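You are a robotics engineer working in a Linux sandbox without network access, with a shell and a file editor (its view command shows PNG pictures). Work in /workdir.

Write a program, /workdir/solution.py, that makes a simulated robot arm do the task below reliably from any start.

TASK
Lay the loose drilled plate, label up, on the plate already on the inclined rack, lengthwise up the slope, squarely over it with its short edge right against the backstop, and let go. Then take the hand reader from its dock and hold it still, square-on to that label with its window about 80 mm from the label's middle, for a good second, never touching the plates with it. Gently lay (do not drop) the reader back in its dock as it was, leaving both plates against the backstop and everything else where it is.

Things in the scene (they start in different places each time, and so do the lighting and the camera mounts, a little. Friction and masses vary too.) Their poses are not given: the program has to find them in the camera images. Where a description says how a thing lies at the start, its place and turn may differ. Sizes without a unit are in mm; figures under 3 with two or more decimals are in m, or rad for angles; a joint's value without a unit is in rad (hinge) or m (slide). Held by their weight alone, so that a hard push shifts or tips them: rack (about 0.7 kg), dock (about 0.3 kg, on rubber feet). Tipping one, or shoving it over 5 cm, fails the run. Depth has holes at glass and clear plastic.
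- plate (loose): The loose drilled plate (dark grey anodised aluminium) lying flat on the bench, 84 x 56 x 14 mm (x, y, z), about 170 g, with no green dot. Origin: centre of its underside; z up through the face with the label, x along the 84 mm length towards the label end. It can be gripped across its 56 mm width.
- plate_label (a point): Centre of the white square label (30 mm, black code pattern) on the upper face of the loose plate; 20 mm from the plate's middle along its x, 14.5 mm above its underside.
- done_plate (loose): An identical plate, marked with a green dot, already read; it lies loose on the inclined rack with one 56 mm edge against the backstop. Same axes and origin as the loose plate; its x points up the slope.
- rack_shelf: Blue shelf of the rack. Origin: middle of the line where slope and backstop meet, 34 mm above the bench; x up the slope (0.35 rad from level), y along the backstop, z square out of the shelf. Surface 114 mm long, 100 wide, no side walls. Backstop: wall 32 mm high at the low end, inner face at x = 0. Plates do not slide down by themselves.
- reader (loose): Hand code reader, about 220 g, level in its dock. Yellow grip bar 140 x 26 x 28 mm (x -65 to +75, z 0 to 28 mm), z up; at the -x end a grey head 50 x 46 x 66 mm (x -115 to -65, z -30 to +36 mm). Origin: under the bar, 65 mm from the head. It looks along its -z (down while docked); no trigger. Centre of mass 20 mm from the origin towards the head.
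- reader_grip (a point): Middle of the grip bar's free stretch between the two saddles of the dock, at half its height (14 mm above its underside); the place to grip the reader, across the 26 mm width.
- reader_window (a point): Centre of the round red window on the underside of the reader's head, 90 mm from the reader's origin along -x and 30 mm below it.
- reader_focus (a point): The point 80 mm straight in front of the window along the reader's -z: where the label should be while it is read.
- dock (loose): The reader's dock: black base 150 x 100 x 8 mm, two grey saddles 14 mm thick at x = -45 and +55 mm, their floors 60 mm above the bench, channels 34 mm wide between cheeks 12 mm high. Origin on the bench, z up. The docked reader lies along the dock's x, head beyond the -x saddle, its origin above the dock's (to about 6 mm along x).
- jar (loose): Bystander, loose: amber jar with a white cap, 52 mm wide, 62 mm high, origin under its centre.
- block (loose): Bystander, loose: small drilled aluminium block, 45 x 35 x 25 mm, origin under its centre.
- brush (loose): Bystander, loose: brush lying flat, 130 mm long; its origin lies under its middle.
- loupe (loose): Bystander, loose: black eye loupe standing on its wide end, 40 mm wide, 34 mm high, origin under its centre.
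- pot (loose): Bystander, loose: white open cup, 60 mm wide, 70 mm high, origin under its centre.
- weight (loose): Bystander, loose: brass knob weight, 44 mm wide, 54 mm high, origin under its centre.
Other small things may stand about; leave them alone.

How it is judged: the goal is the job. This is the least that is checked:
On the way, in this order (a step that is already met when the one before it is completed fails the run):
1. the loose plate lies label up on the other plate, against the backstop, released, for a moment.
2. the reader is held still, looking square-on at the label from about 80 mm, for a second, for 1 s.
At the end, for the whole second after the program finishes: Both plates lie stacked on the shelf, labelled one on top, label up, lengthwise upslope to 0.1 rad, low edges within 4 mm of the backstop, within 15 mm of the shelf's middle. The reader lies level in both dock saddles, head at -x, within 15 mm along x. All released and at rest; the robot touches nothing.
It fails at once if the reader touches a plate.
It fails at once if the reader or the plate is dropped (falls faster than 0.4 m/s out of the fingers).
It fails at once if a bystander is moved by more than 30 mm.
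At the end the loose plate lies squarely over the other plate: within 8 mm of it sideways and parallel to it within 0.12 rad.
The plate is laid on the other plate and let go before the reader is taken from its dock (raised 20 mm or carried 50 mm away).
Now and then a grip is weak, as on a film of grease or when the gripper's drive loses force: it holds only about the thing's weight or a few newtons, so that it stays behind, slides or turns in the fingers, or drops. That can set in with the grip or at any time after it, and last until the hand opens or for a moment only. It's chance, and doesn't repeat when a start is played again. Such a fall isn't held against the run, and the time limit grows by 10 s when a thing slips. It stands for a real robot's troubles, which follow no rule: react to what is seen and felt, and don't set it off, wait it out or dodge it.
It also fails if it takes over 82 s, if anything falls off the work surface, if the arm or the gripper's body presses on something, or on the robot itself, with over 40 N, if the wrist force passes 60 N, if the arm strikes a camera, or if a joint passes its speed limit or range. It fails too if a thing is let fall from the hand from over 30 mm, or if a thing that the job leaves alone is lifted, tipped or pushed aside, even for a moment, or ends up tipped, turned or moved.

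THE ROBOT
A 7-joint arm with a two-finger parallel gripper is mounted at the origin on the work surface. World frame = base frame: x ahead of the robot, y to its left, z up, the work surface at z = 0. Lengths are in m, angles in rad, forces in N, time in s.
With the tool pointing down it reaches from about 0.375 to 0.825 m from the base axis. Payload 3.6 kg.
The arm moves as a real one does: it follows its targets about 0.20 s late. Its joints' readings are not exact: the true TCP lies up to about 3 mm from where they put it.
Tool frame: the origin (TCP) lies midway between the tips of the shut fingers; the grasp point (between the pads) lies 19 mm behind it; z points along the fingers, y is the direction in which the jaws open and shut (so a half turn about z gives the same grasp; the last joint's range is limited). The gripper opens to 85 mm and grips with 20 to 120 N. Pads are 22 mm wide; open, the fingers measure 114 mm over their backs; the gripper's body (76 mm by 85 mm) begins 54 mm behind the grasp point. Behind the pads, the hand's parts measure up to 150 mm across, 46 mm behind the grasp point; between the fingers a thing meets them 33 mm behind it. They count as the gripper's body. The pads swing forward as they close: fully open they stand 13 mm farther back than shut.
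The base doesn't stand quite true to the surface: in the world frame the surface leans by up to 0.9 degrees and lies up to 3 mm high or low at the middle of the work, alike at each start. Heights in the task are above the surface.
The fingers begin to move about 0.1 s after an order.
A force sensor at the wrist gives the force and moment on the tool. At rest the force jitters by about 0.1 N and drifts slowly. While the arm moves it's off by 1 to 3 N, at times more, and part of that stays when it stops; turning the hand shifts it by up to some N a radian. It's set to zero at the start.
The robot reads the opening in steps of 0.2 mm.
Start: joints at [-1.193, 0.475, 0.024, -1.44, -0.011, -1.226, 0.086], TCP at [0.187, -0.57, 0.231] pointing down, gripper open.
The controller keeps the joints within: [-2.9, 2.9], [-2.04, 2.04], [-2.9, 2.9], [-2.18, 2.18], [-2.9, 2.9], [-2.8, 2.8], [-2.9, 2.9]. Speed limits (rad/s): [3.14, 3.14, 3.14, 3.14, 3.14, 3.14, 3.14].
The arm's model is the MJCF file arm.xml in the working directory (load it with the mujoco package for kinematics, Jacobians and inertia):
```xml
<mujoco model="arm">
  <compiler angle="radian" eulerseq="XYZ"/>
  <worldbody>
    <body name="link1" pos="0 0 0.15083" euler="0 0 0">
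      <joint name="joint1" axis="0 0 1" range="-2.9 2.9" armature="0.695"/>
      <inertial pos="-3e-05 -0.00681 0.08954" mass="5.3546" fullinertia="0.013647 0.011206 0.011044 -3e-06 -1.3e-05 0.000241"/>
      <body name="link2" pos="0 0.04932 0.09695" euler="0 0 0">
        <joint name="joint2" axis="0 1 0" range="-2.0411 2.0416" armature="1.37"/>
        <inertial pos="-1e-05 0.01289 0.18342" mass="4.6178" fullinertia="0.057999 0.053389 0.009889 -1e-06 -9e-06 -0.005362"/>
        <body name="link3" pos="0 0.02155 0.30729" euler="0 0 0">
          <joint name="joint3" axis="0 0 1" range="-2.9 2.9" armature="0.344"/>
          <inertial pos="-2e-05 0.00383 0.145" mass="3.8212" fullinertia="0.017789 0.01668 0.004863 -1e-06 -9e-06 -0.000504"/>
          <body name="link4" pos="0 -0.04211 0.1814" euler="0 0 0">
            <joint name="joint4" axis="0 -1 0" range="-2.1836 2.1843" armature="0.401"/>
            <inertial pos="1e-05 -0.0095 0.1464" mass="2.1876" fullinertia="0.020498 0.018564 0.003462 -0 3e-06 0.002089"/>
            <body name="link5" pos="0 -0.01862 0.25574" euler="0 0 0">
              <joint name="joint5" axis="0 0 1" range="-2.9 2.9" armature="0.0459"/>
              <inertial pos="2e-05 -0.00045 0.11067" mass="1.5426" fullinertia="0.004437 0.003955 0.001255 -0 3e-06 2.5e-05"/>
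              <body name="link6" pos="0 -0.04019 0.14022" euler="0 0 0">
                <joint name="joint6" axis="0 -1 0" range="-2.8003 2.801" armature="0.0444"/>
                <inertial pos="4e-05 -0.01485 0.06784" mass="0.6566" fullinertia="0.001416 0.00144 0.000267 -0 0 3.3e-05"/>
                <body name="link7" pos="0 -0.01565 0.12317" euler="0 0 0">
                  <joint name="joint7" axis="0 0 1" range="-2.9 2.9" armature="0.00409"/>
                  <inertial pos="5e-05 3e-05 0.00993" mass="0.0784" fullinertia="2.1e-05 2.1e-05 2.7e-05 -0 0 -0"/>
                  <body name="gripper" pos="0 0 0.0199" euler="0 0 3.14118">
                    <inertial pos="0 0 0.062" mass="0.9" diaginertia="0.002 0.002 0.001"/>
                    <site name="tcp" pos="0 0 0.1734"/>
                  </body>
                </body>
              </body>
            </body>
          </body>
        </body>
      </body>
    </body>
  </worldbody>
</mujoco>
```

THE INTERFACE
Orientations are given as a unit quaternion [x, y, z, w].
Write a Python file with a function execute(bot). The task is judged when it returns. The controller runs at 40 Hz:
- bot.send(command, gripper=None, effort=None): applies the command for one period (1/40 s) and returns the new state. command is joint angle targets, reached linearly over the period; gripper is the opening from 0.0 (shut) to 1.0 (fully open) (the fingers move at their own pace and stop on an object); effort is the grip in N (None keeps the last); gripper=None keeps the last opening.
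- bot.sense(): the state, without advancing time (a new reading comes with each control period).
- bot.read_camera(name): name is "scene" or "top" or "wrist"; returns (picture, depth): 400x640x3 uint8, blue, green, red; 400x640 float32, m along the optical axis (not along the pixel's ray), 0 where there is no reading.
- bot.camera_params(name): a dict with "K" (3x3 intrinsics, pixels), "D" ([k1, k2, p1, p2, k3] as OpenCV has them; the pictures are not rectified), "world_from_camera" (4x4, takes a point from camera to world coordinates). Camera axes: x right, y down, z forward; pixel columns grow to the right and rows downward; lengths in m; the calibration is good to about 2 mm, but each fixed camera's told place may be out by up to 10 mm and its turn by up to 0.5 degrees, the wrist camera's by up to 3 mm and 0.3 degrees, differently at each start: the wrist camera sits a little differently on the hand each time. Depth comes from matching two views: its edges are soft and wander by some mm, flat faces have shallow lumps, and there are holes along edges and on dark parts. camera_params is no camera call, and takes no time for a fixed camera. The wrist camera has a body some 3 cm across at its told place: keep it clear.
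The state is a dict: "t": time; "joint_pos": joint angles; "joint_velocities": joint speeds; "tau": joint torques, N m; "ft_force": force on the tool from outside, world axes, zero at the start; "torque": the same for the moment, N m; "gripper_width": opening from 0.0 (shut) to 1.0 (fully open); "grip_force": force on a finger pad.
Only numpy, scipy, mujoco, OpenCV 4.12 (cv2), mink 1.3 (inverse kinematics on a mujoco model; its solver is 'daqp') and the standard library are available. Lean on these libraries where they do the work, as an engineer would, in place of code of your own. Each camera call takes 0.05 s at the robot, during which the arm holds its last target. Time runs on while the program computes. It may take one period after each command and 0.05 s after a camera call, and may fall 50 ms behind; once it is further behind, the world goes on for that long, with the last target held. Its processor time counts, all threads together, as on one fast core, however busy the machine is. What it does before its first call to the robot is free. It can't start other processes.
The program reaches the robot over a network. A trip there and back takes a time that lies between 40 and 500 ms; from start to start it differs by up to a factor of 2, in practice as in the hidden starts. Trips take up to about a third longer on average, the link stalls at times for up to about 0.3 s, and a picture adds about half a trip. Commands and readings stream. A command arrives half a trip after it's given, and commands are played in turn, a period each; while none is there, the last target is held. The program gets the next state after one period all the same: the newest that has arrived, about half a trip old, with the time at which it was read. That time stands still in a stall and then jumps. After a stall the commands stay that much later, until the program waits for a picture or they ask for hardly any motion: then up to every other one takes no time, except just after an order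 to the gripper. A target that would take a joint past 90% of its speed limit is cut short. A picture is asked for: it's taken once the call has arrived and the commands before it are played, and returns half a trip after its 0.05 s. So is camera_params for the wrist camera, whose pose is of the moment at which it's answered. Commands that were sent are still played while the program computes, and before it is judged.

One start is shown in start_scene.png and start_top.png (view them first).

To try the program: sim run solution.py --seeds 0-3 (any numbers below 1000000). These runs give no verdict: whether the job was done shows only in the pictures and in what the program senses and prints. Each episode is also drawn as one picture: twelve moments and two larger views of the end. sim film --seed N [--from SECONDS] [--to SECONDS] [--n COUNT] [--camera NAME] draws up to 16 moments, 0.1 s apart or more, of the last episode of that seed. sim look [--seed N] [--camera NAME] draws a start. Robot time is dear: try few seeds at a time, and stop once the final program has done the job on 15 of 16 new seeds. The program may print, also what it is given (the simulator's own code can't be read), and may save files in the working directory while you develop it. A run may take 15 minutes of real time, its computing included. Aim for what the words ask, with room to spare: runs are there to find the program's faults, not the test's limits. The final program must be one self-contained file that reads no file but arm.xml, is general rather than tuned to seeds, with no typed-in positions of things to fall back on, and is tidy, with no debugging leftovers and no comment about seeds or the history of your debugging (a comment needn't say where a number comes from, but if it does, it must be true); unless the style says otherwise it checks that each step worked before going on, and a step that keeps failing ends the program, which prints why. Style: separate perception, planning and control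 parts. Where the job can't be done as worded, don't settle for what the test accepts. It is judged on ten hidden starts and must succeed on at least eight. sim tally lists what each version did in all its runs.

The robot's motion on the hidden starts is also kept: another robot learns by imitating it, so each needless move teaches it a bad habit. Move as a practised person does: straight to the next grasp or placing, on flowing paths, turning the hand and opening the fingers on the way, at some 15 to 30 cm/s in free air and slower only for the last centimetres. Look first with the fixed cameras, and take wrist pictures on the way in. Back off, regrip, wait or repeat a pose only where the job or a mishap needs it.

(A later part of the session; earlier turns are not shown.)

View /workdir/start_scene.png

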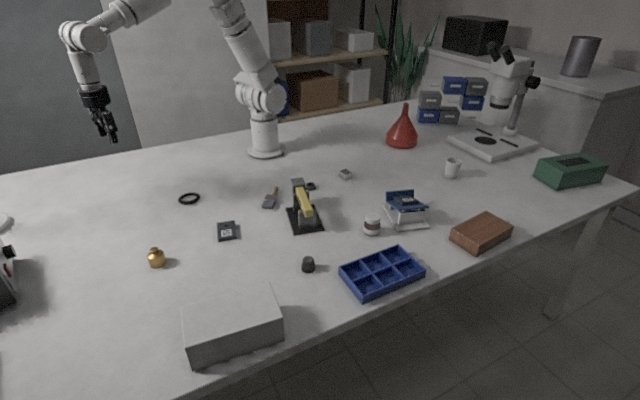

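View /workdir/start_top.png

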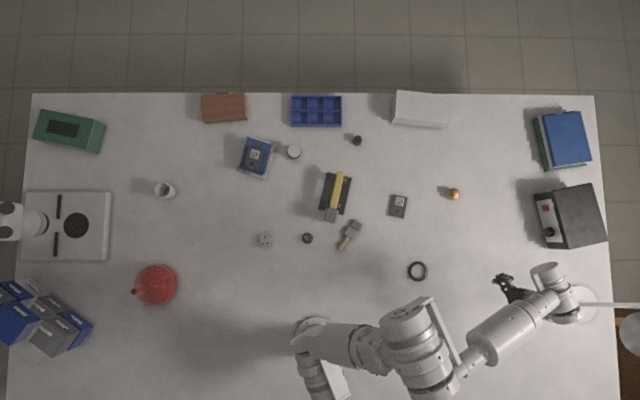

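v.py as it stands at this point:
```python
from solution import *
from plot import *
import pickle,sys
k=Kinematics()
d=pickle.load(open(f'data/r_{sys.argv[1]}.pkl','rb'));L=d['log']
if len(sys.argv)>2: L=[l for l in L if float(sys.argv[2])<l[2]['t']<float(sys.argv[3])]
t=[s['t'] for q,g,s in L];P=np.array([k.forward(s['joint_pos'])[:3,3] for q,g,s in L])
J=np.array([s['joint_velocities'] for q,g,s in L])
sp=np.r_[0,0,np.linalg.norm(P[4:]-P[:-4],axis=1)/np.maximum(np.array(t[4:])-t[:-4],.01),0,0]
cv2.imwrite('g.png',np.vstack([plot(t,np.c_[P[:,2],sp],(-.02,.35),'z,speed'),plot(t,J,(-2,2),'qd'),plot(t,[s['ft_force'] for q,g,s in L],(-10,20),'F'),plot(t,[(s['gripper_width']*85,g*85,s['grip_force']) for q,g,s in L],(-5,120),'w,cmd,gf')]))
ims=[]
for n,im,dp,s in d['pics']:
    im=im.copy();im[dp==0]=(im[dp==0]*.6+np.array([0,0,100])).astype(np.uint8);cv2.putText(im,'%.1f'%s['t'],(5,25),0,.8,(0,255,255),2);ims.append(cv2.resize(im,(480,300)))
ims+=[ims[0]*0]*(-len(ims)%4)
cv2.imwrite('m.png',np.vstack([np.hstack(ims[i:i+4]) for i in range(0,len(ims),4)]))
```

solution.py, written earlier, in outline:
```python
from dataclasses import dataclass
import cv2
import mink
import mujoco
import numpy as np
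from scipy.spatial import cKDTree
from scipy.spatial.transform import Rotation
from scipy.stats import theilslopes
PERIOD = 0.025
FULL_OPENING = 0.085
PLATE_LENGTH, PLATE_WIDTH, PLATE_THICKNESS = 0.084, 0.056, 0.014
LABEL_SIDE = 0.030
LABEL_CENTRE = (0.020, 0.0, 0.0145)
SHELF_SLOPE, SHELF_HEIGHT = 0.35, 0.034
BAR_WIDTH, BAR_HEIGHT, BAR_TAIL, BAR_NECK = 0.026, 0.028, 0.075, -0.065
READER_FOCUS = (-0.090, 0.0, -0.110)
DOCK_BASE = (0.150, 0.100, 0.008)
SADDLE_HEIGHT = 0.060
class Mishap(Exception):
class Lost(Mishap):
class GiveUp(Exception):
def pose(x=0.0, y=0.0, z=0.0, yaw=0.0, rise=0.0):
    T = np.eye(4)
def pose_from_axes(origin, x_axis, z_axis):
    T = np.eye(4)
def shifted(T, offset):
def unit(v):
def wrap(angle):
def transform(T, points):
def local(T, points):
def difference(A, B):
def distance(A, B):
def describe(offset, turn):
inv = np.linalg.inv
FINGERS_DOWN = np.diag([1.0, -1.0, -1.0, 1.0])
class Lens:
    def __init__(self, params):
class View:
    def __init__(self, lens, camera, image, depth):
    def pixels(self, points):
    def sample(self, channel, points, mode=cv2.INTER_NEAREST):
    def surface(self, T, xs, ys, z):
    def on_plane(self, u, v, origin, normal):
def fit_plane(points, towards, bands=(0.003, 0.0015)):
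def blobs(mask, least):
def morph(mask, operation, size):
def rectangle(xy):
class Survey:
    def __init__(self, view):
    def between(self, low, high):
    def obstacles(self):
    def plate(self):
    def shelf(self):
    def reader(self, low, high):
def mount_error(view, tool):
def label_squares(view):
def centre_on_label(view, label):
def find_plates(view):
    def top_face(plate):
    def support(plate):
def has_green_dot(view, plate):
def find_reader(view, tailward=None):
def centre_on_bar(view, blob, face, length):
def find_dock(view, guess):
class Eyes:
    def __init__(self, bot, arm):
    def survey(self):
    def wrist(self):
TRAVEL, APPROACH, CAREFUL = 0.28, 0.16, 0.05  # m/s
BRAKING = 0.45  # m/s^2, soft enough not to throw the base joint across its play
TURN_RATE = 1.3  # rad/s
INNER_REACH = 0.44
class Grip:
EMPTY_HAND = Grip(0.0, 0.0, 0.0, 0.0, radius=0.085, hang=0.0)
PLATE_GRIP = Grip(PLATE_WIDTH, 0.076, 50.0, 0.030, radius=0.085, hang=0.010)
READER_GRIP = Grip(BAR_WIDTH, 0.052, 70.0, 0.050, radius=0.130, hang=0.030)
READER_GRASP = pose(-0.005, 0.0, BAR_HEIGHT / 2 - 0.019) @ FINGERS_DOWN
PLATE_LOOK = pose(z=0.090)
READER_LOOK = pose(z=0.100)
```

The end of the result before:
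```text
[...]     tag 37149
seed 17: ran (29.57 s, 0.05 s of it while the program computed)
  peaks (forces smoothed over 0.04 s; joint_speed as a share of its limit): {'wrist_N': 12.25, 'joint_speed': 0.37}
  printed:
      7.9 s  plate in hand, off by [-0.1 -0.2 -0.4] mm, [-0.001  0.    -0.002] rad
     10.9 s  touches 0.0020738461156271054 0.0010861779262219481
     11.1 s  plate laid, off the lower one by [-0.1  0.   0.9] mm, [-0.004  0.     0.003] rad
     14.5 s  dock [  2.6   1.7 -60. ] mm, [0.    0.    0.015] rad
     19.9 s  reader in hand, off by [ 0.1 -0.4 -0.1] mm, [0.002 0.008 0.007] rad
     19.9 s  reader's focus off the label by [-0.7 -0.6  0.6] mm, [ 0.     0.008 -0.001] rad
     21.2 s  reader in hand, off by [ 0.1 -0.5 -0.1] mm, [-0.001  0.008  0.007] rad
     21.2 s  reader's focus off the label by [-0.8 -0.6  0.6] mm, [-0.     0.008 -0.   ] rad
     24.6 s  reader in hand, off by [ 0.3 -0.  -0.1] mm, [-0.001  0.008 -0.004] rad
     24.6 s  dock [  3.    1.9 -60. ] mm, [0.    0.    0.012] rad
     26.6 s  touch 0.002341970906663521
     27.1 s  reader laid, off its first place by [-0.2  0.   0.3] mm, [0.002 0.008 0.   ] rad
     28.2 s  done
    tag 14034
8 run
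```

```bash
cd /workdir; sim film --seed 14 --from 19.3 --to 23.8 --n 16 --camera wrist; sim film --seed 16 --from 17.2 --to 20.2 --n 16 --camera wrist; python v.py 62896; cp g.png g1.png;  python v.py 37149 14 26; cp g.png g2.png; python v.py 05461; python -c "
import cv2,numpy as np
cv2.imwrite('g.png',np.vstack([cv2.imread(f) for f in ('g2.png','g.png')]))"
```

```text
picture: /workdir/pics/part_1_14.png
picture: /workdir/pics/part_2_16.png
```

View /workdir/pics/part_1_14.png

View /workdir/pics/part_2_16.png

View /workdir/g.png

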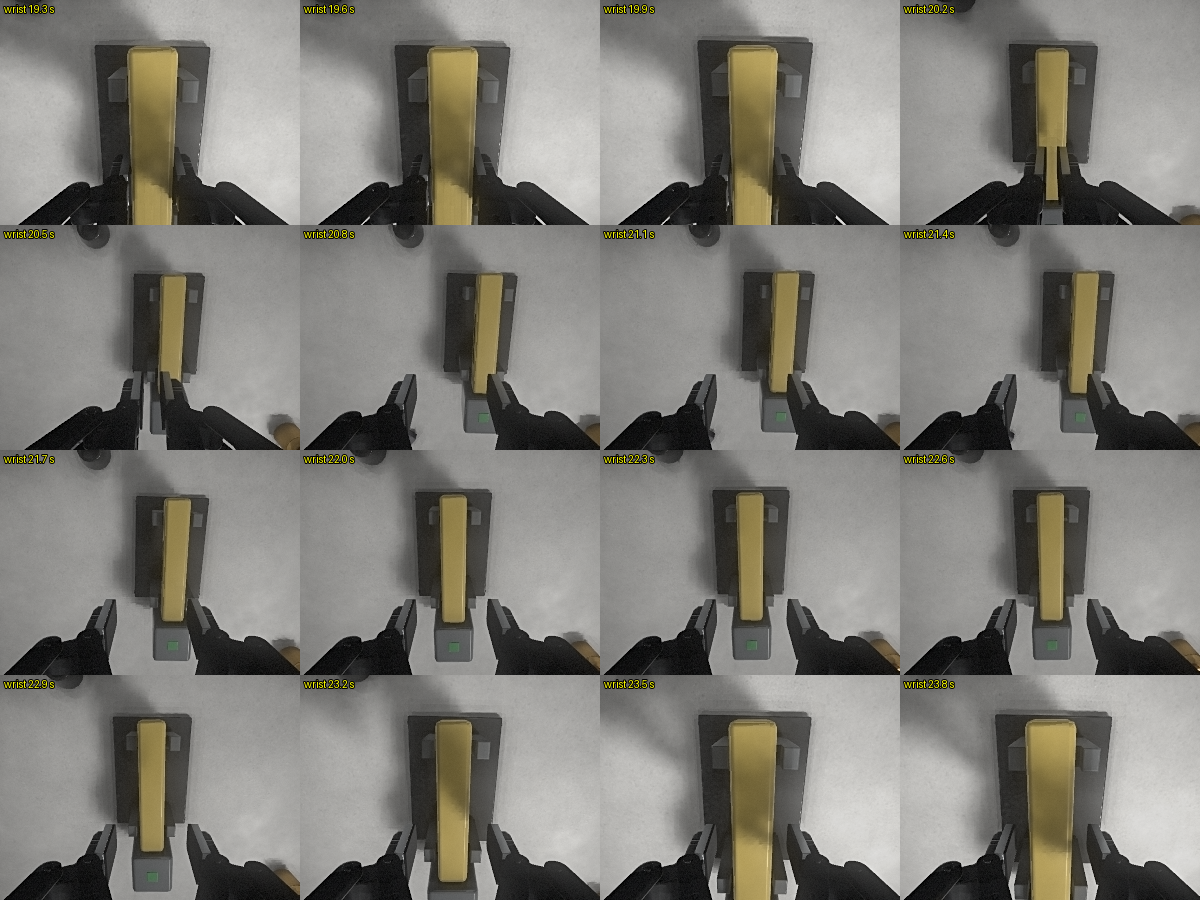

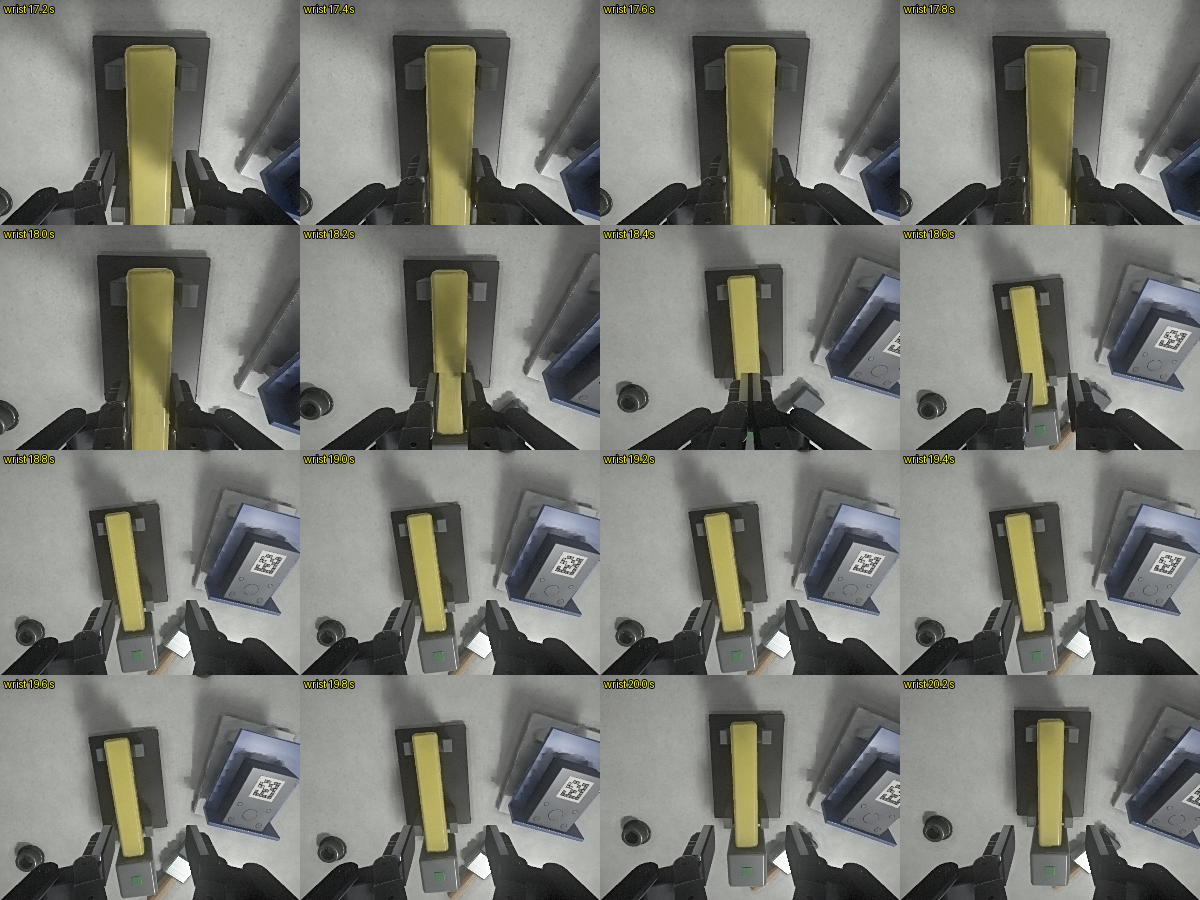

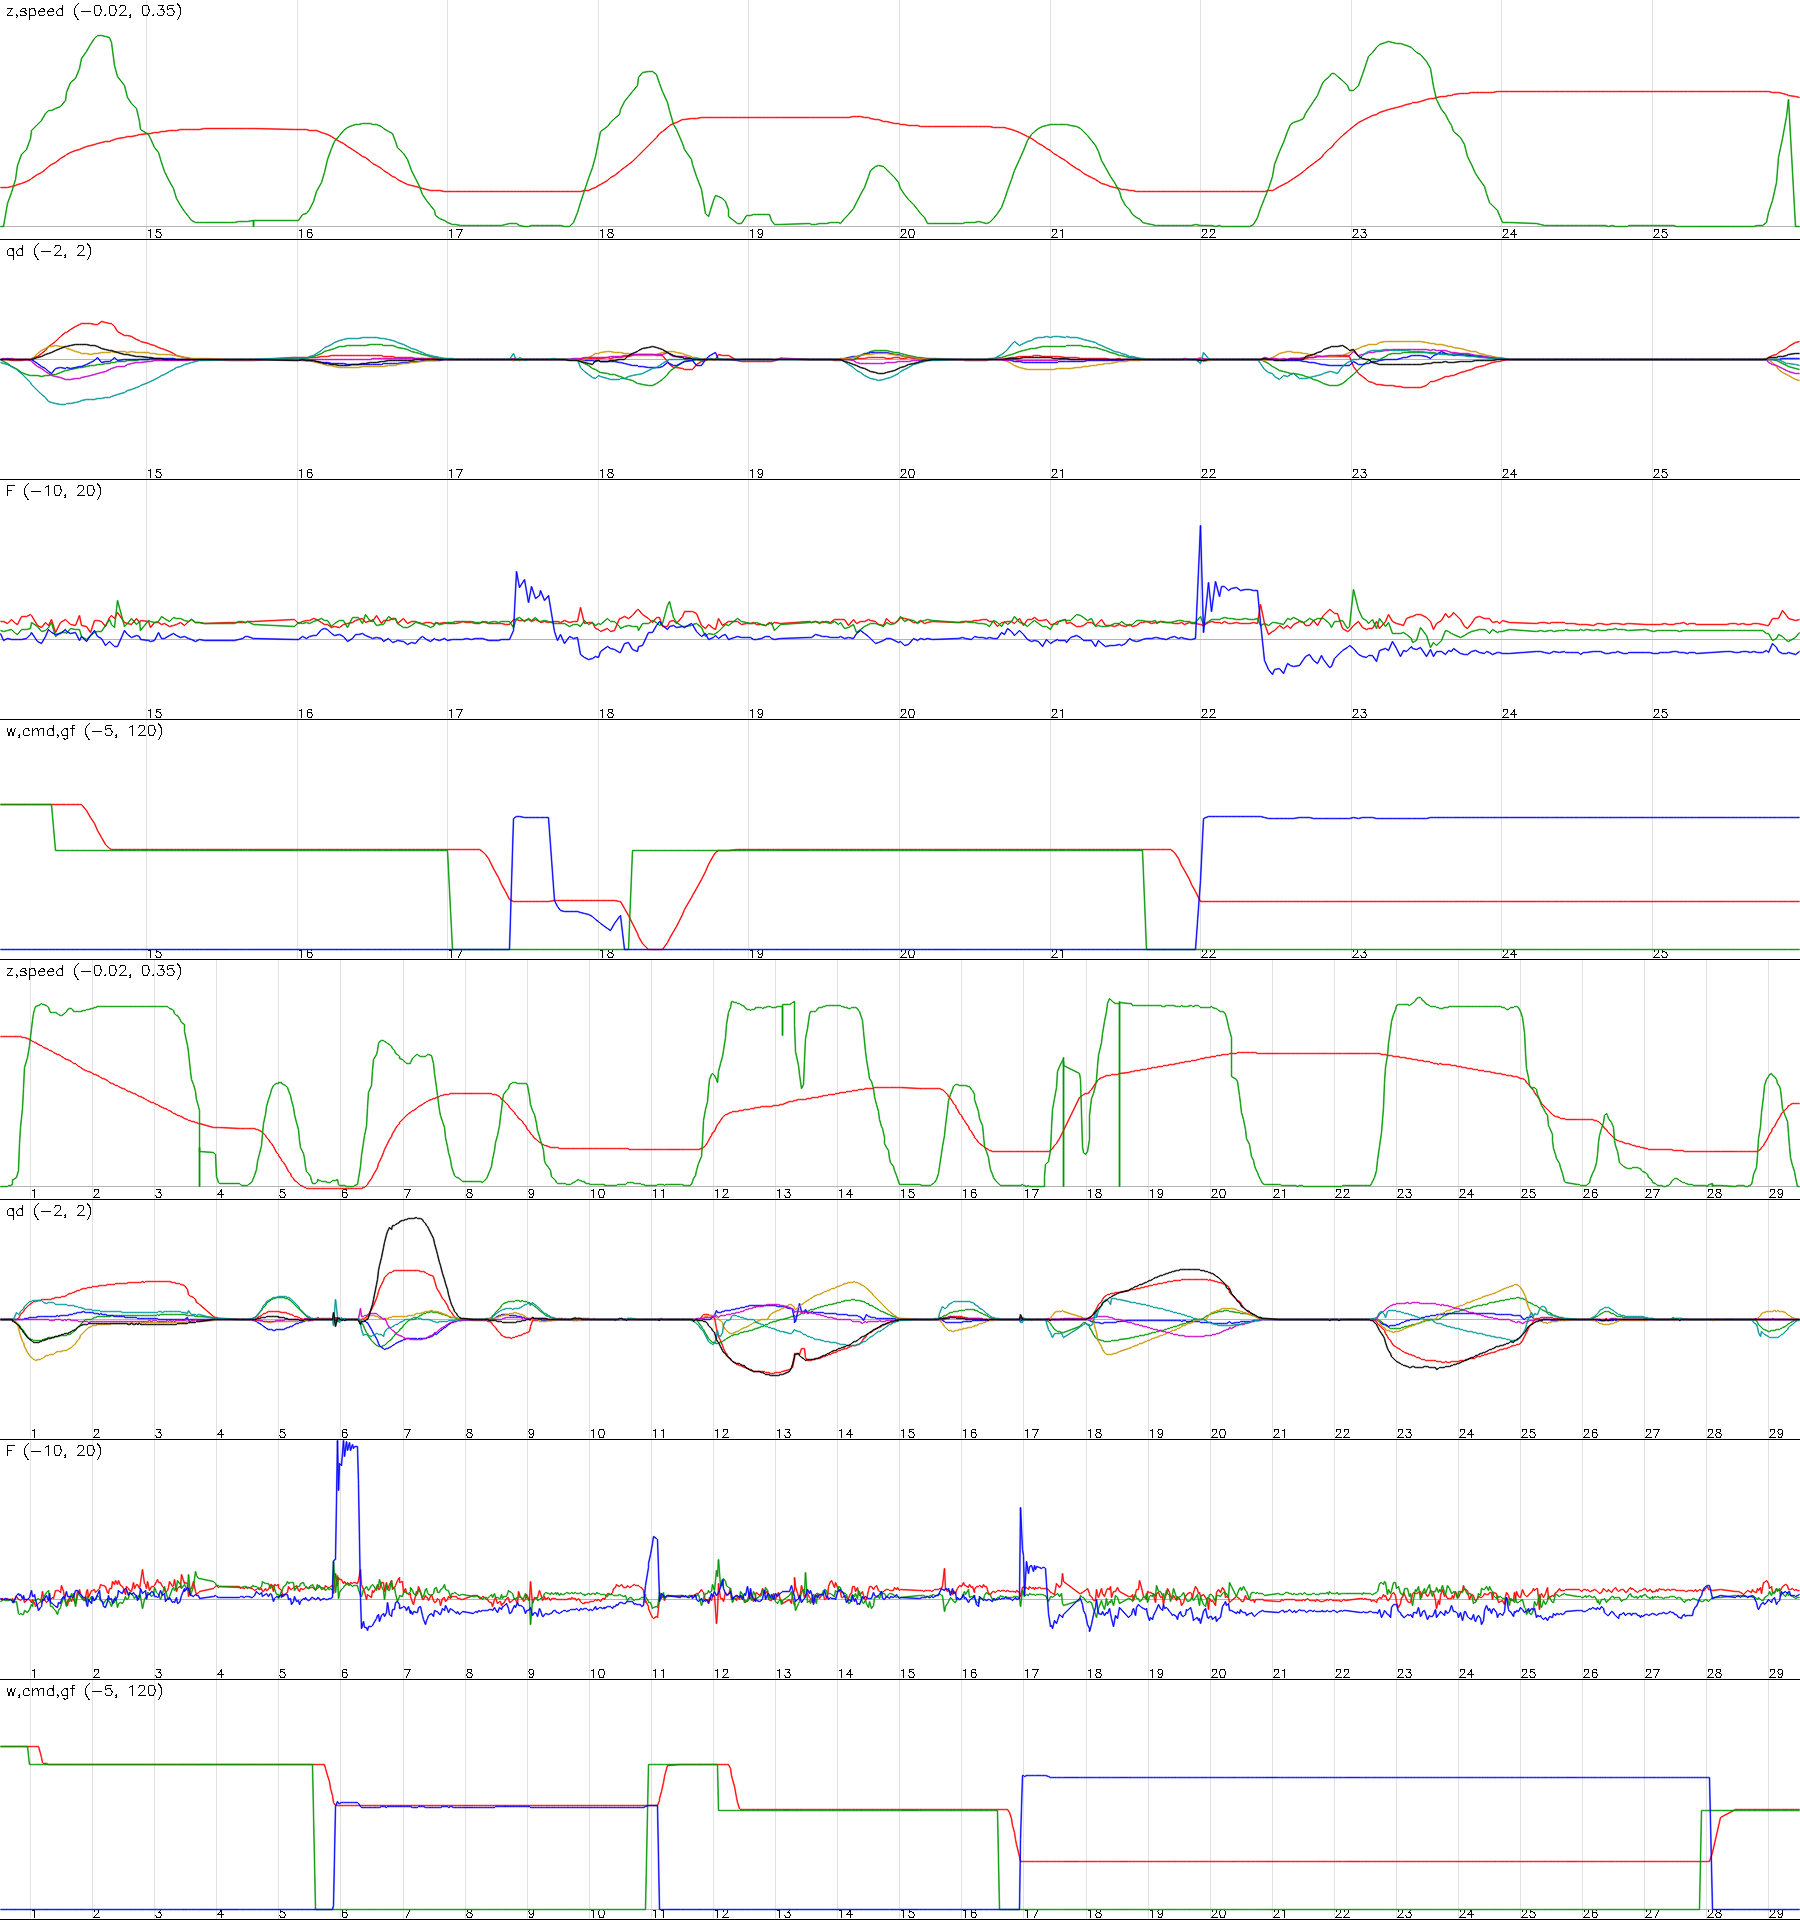

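```bash
cd /workdir; python - <<'E'
import pickle,numpy as np
from solution import *
k=Kinematics()
np.set_printoptions(precision=2,suppress=True,linewidth=160)
for f,a,b in (('62896',18.9,20.2),('37149',17.35,18.3)):
    for q,g,s in pickle.load(open(f'data/r_{f}.pkl','rb'))['log']:
        if a<s['t']<b: print(f,'%.2f z %.1f w %.1f gf %.1f'%(s['t'],k.forward(s['joint_pos'])[2,3]*1e3,s['gripper_width']*85,s['grip_force']),s['ft_force'],s['torque'])
E
```

```text
62896 18.93 z 53.5 w 52.1 gf 0.0 [ 0.48  0.14 -0.04] [-0.    0.   -0.01]
62896 18.95 z 53.4 w 52.1 gf 0.0 [0.4  0.17 0.15] [-0.01  0.01 -0.  ]
62896 18.98 z 53.4 w 52.1 gf 0.0 [ 0.23  0.2  -0.03] [ 0.    0.01 -0.01]
62896 19.00 z 53.4 w 52.1 gf 0.0 [ 0.33  0.2  -0.16] [-0.01  0.01 -0.01]
62896 19.03 z 53.4 w 52.1 gf 0.0 [ 0.36  0.17 -0.07] [-0.    0.01 -0.  ]
62896 19.06 z 53.4 w 52.1 gf 0.0 [0.46 0.19 0.03] [ 0.01  0.01 -0.01]
62896 19.08 z 53.4 w 52.1 gf 0.0 [ 0.32  0.2  -0.07] [-0.01  0.01 -0.01]
62896 19.11 z 53.4 w 52.1 gf 0.0 [ 0.31  0.1  -0.06] [-0.01  0.   -0.02]
62896 19.13 z 53.4 w 49.6 gf 0.0 [ 0.26  0.2  -0.03] [ 0.    0.01 -0.01]
62896 19.16 z 53.4 w 46.1 gf 0.0 [ 0.29  0.02 -0.05] [-0.01  0.01 -0.01]
62896 19.18 z 53.4 w 42.5 gf 0.0 [ 0.33  0.05 -0.09] [ 0.    0.   -0.01]
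62896 19.21 z 53.4 w 38.8 gf 0.0 [ 0.33  0.16 -0.3 ] [ 0.    0.01 -0.01]
62896 19.23 z 53.4 w 35.0 gf 0.0 [ 0.39  0.12 -0.13] [-0.    0.01 -0.  ]
62896 19.26 z 53.4 w 31.3 gf 0.0 [ 0.4   0.11 -0.06] [ 0.    0.01 -0.01]
62896 19.27 z 53.4 w 28.9 gf 0.0 [ 0.29  0.18 -0.11] [-0.    0.01 -0.01]
62896 19.29 z 53.4 w 26.3 gf 0.0 [-0.51 -3.71  0.27] [-0.29  0.09 -0.01]
62896 19.32 z 53.6 w 25.0 gf 69.3 [ 0.37 -0.08  0.53] [ 0.   -0.02 -0.02]
62896 19.36 z 53.6 w 25.0 gf 70.4 [ 0.51 -0.01  5.23] [ 0.01 -0.03 -0.01]
62896 19.38 z 53.5 w 25.0 gf 70.2 [0.49 0.61 6.37] [ 0.1  -0.   -0.01]
62896 19.41 z 53.6 w 25.0 gf 70.3 [0.48 0.01 3.28] [-0.04 -0.01 -0.01]
62896 19.43 z 53.6 w 25.0 gf 70.2 [0.49 0.45 5.96] [ 0.07  0.02 -0.01]
62896 19.46 z 53.6 w 25.0 gf 70.2 [0.64 0.1  3.5 ] [ 0.01 -0.03 -0.01]
62896 19.48 z 53.6 w 25.0 gf 70.2 [0.48 0.2  5.15] [ 0.01  0.02 -0.02]
62896 19.49 z 53.6 w 25.0 gf 70.2 [0.54 0.16 4.56] [-0.01 -0.01 -0.01]
62896 19.51 z 53.6 w 25.0 gf 70.2 [0.7  0.33 4.22] [ 0.03 -0.01 -0.01]
62896 19.53 z 53.6 w 25.0 gf 70.2 [0.49 0.22 4.58] [ 0.01  0.   -0.01]
62896 19.58 z 53.4 w 25.6 gf 23.8 [0.41 0.17 2.23] [ 0.01 -0.02 -0.01]
62896 19.60 z 53.4 w 25.6 gf 20.7 [ 0.35  0.02 -0.51] [-0.04 -0.02 -0.  ]
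62896 19.62 z 53.4 w 25.6 gf 18.6 [0.3  0.08 1.44] [-0.01  0.02  0.  ]
62896 19.65 z 53.4 w 25.6 gf 17.9 [ 0.37 -0.12  0.13] [-0.02 -0.   -0.01]
62896 19.68 z 53.4 w 25.6 gf 17.6 [0.43 0.01 0.22] [-0.04 -0.01 -0.01]
62896 19.71 z 53.4 w 25.6 gf 17.5 [0.42 0.1  0.94] [-0.01  0.02 -0.01]
62896 19.73 z 53.4 w 25.6 gf 17.5 [ 0.39 -0.03  0.42] [-0.03 -0.    0.  ]
62896 19.76 z 53.4 w 25.6 gf 17.5 [0.34 0.   0.59] [-0.02  0.01 -0.01]
62896 19.78 z 53.4 w 25.6 gf 17.5 [ 0.51 -0.07  0.52] [-0.01 -0.01 -0.02]
62896 19.81 z 53.4 w 25.6 gf 17.5 [ 0.44 -0.13  0.38] [-0.03 -0.01 -0.01]
62896 19.83 z 53.4 w 25.6 gf 17.4 [ 2.13 -0.16  0.07] [-0.08 -0.24  0.  ]
62896 19.86 z 53.6 w 25.6 gf 17.2 [ 0.81 -0.41 -2.42] [-0.06 -0.06 -0.01]
62896 19.88 z 54.3 w 25.6 gf 16.8 [ 0.72  0.65 -2.92] [-0.01 -0.01 -0.  ]
62896 19.91 z 55.9 w 25.6 gf 15.9 [ 0.83  0.51 -2.14] [-0.02  0.01 -0.  ]
62896 19.94 z 59.5 w 25.6 gf 14.0 [-0.02  0.09 -2.04] [-0.04  0.01 -0.  ]
62896 19.97 z 63.0 w 25.6 gf 12.4 [-0.64  0.1  -1.46] [ 0.05  0.06 -0.02]
62896 19.98 z 65.5 w 25.6 gf 11.4 [ 0.43  0.48 -1.48] [ 0.04  0.02 -0.01]
62896 20.01 z 69.7 w 25.6 gf 9.9 [ 0.17  0.51 -1.76] [ 0.06  0.01 -0.01]
62896 20.03 z 74.2 w 25.6 gf 8.5 [ 0.64  1.44 -1.24] [ 0.06  0.01 -0.02]
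62896 20.05 z 77.3 w 25.6 gf 9.6 [ 0.65  1.33 -1.25] [ 0.06  0.01 -0.01]
62896 20.07 z 82.0 w 25.5 gf 12.6 [ 0.82  1.36 -1.62] [ 0.04  0.01 -0.02]
62896 20.11 z 88.6 w 23.7 gf 0.0 [-0.19  0.64  0.27] [-0.01  0.01 -0.01]
62896 20.13 z 93.8 w 19.6 gf 0.0 [0.32 0.15 0.12] [-0.02  0.   -0.  ]
62896 20.16 z 99.2 w 15.7 gf 0.0 [0.91 0.14 0.01] [ 0.01 -0.01 -0.02]
62896 20.18 z 104.8 w 11.7 gf 0.0 [ 0.84  0.55 -0.79] [-0.01 -0.01 -0.02]
37149 17.36 z 53.8 w 33.9 gf 0.0 [ 1.96  2.23 -0.07] [ 0.1  -0.08  0.01]
37149 17.38 z 53.8 w 30.2 gf 0.0 [ 1.81  2.24 -0.07] [ 0.1  -0.08  0.03]
37149 17.41 z 53.8 w 26.3 gf 0.0 [ 1.92  2.2  -0.06] [ 0.09 -0.08  0.03]
37149 17.43 z 53.9 w 25.0 gf 68.6 [2.53 1.42 1.1 ] [-0.   -0.06  0.02]
37149 17.46 z 53.9 w 25.0 gf 69.3 [2.43 2.65 8.46] [ 0.16 -0.02  0.02]
37149 17.48 z 53.9 w 25.0 gf 69.3 [2.39 2.7  6.53] [ 0.15 -0.09  0.02]
37149 17.51 z 53.9 w 25.0 gf 69.2 [2.34 2.22 7.53] [ 0.11 -0.03  0.02]
37149 17.53 z 53.9 w 25.0 gf 69.2 [2.48 2.62 4.67] [ 0.14 -0.11  0.03]
37149 17.56 z 53.9 w 25.0 gf 69.2 [2.25 2.4  6.68] [ 0.09 -0.03  0.03]
37149 17.58 z 53.9 w 25.0 gf 69.2 [2.52 2.69 5.14] [ 0.15 -0.09  0.02]
37149 17.61 z 53.9 w 25.0 gf 69.1 [2.27 2.18 5.49] [ 0.09 -0.09  0.02]
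37149 17.62 z 53.9 w 25.0 gf 69.2 [2.05 2.23 6.11] [ 0.13 -0.12  0.02]
37149 17.64 z 53.9 w 25.0 gf 69.2 [2.22 2.39 4.84] [ 0.13 -0.13  0.04]
37149 17.67 z 53.9 w 25.0 gf 69.2 [2.08 2.28 5.47] [ 0.11 -0.09  0.02]
37149 17.71 z 53.8 w 25.6 gf 25.6 [2.28 1.96 0.95] [ 0.06 -0.09  0.02]
37149 17.73 z 53.8 w 25.6 gf 22.4 [ 2.29  2.01 -0.16] [ 0.04 -0.11  0.02]
37149 17.75 z 53.8 w 25.6 gf 20.6 [2.13 1.95 0.66] [ 0.07 -0.08  0.03]
37149 17.77 z 53.8 w 25.6 gf 20.0 [ 2.31  1.94 -0.52] [ 0.05 -0.11  0.03]
37149 17.81 z 53.8 w 25.6 gf 19.7 [2.1  1.56 0.33] [-0.01 -0.08  0.02]
37149 17.83 z 53.8 w 25.6 gf 19.6 [2.29 1.83 0.12] [ 0.04 -0.1   0.02]
37149 17.86 z 53.8 w 25.6 gf 19.6 [2.23 1.82 0.17] [-0.   -0.1   0.03]
37149 17.88 z 53.9 w 25.6 gf 19.4 [ 4.05  1.55 -1.92] [ 0.02 -0.29  0.04]
37149 17.91 z 54.4 w 25.6 gf 19.0 [ 2.04  2.32 -2.32] [ 0.08 -0.11  0.03]
37149 17.93 z 55.7 w 25.6 gf 18.3 [ 2.1   1.83 -2.5 ] [ 0.07 -0.1   0.03]
37149 17.96 z 57.6 w 25.6 gf 17.1 [ 2.07  2.13 -2.38] [ 0.09 -0.1   0.02]
37149 17.98 z 60.2 w 25.6 gf 15.6 [ 1.4   1.69 -2.12] [ 0.05 -0.1   0.04]
37149 18.00 z 62.3 w 25.6 gf 14.5 [ 1.2   2.04 -2.25] [ 0.11 -0.06  0.02]
37149 18.02 z 64.5 w 25.6 gf 13.4 [ 0.96  1.83 -1.56] [ 0.12 -0.04  0.03]
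37149 18.06 z 70.8 w 25.6 gf 10.9 [ 1.34  2.65 -0.85] [ 0.15 -0.08  0.03]
37149 18.08 z 74.8 w 25.6 gf 9.8 [ 0.99  2.19 -1.11] [ 0.16 -0.08  0.03]
37149 18.11 z 78.9 w 25.5 gf 13.5 [ 1.15  2.25 -1.25] [ 0.14 -0.09  0.03]
37149 18.14 z 84.6 w 25.0 gf 17.4 [ 2.62  1.55 -1.63] [ 0.11 -0.1   0.03]
37149 18.15 z 86.0 w 24.8 gf 17.8 [ 2.66  1.37 -1.6 ] [ 0.09 -0.09  0.02]
37149 18.18 z 90.6 w 21.6 gf 0.0 [ 2.89  1.57 -0.56] [ 0.1  -0.1   0.03]
37149 18.20 z 95.5 w 17.7 gf 0.0 [ 2.58  1.75 -0.46] [ 0.07 -0.09  0.03]
37149 18.23 z 100.6 w 13.6 gf 0.0 [ 2.99  1.58 -1.33] [ 0.09 -0.1   0.03]
37149 18.26 z 107.8 w 8.3 gf 0.0 [ 3.69  1.63 -1.52] [ 0.09 -0.09  0.04]
37149 18.27 z 109.7 w 7.0 gf 0.0 [ 3.76  1.12 -0.92] [ 0.08 -0.1   0.04]
37149 18.29 z 115.5 w 2.9 gf 0.0 [ 3.16  1.98 -0.73] [ 0.11 -0.09  0.03]
```

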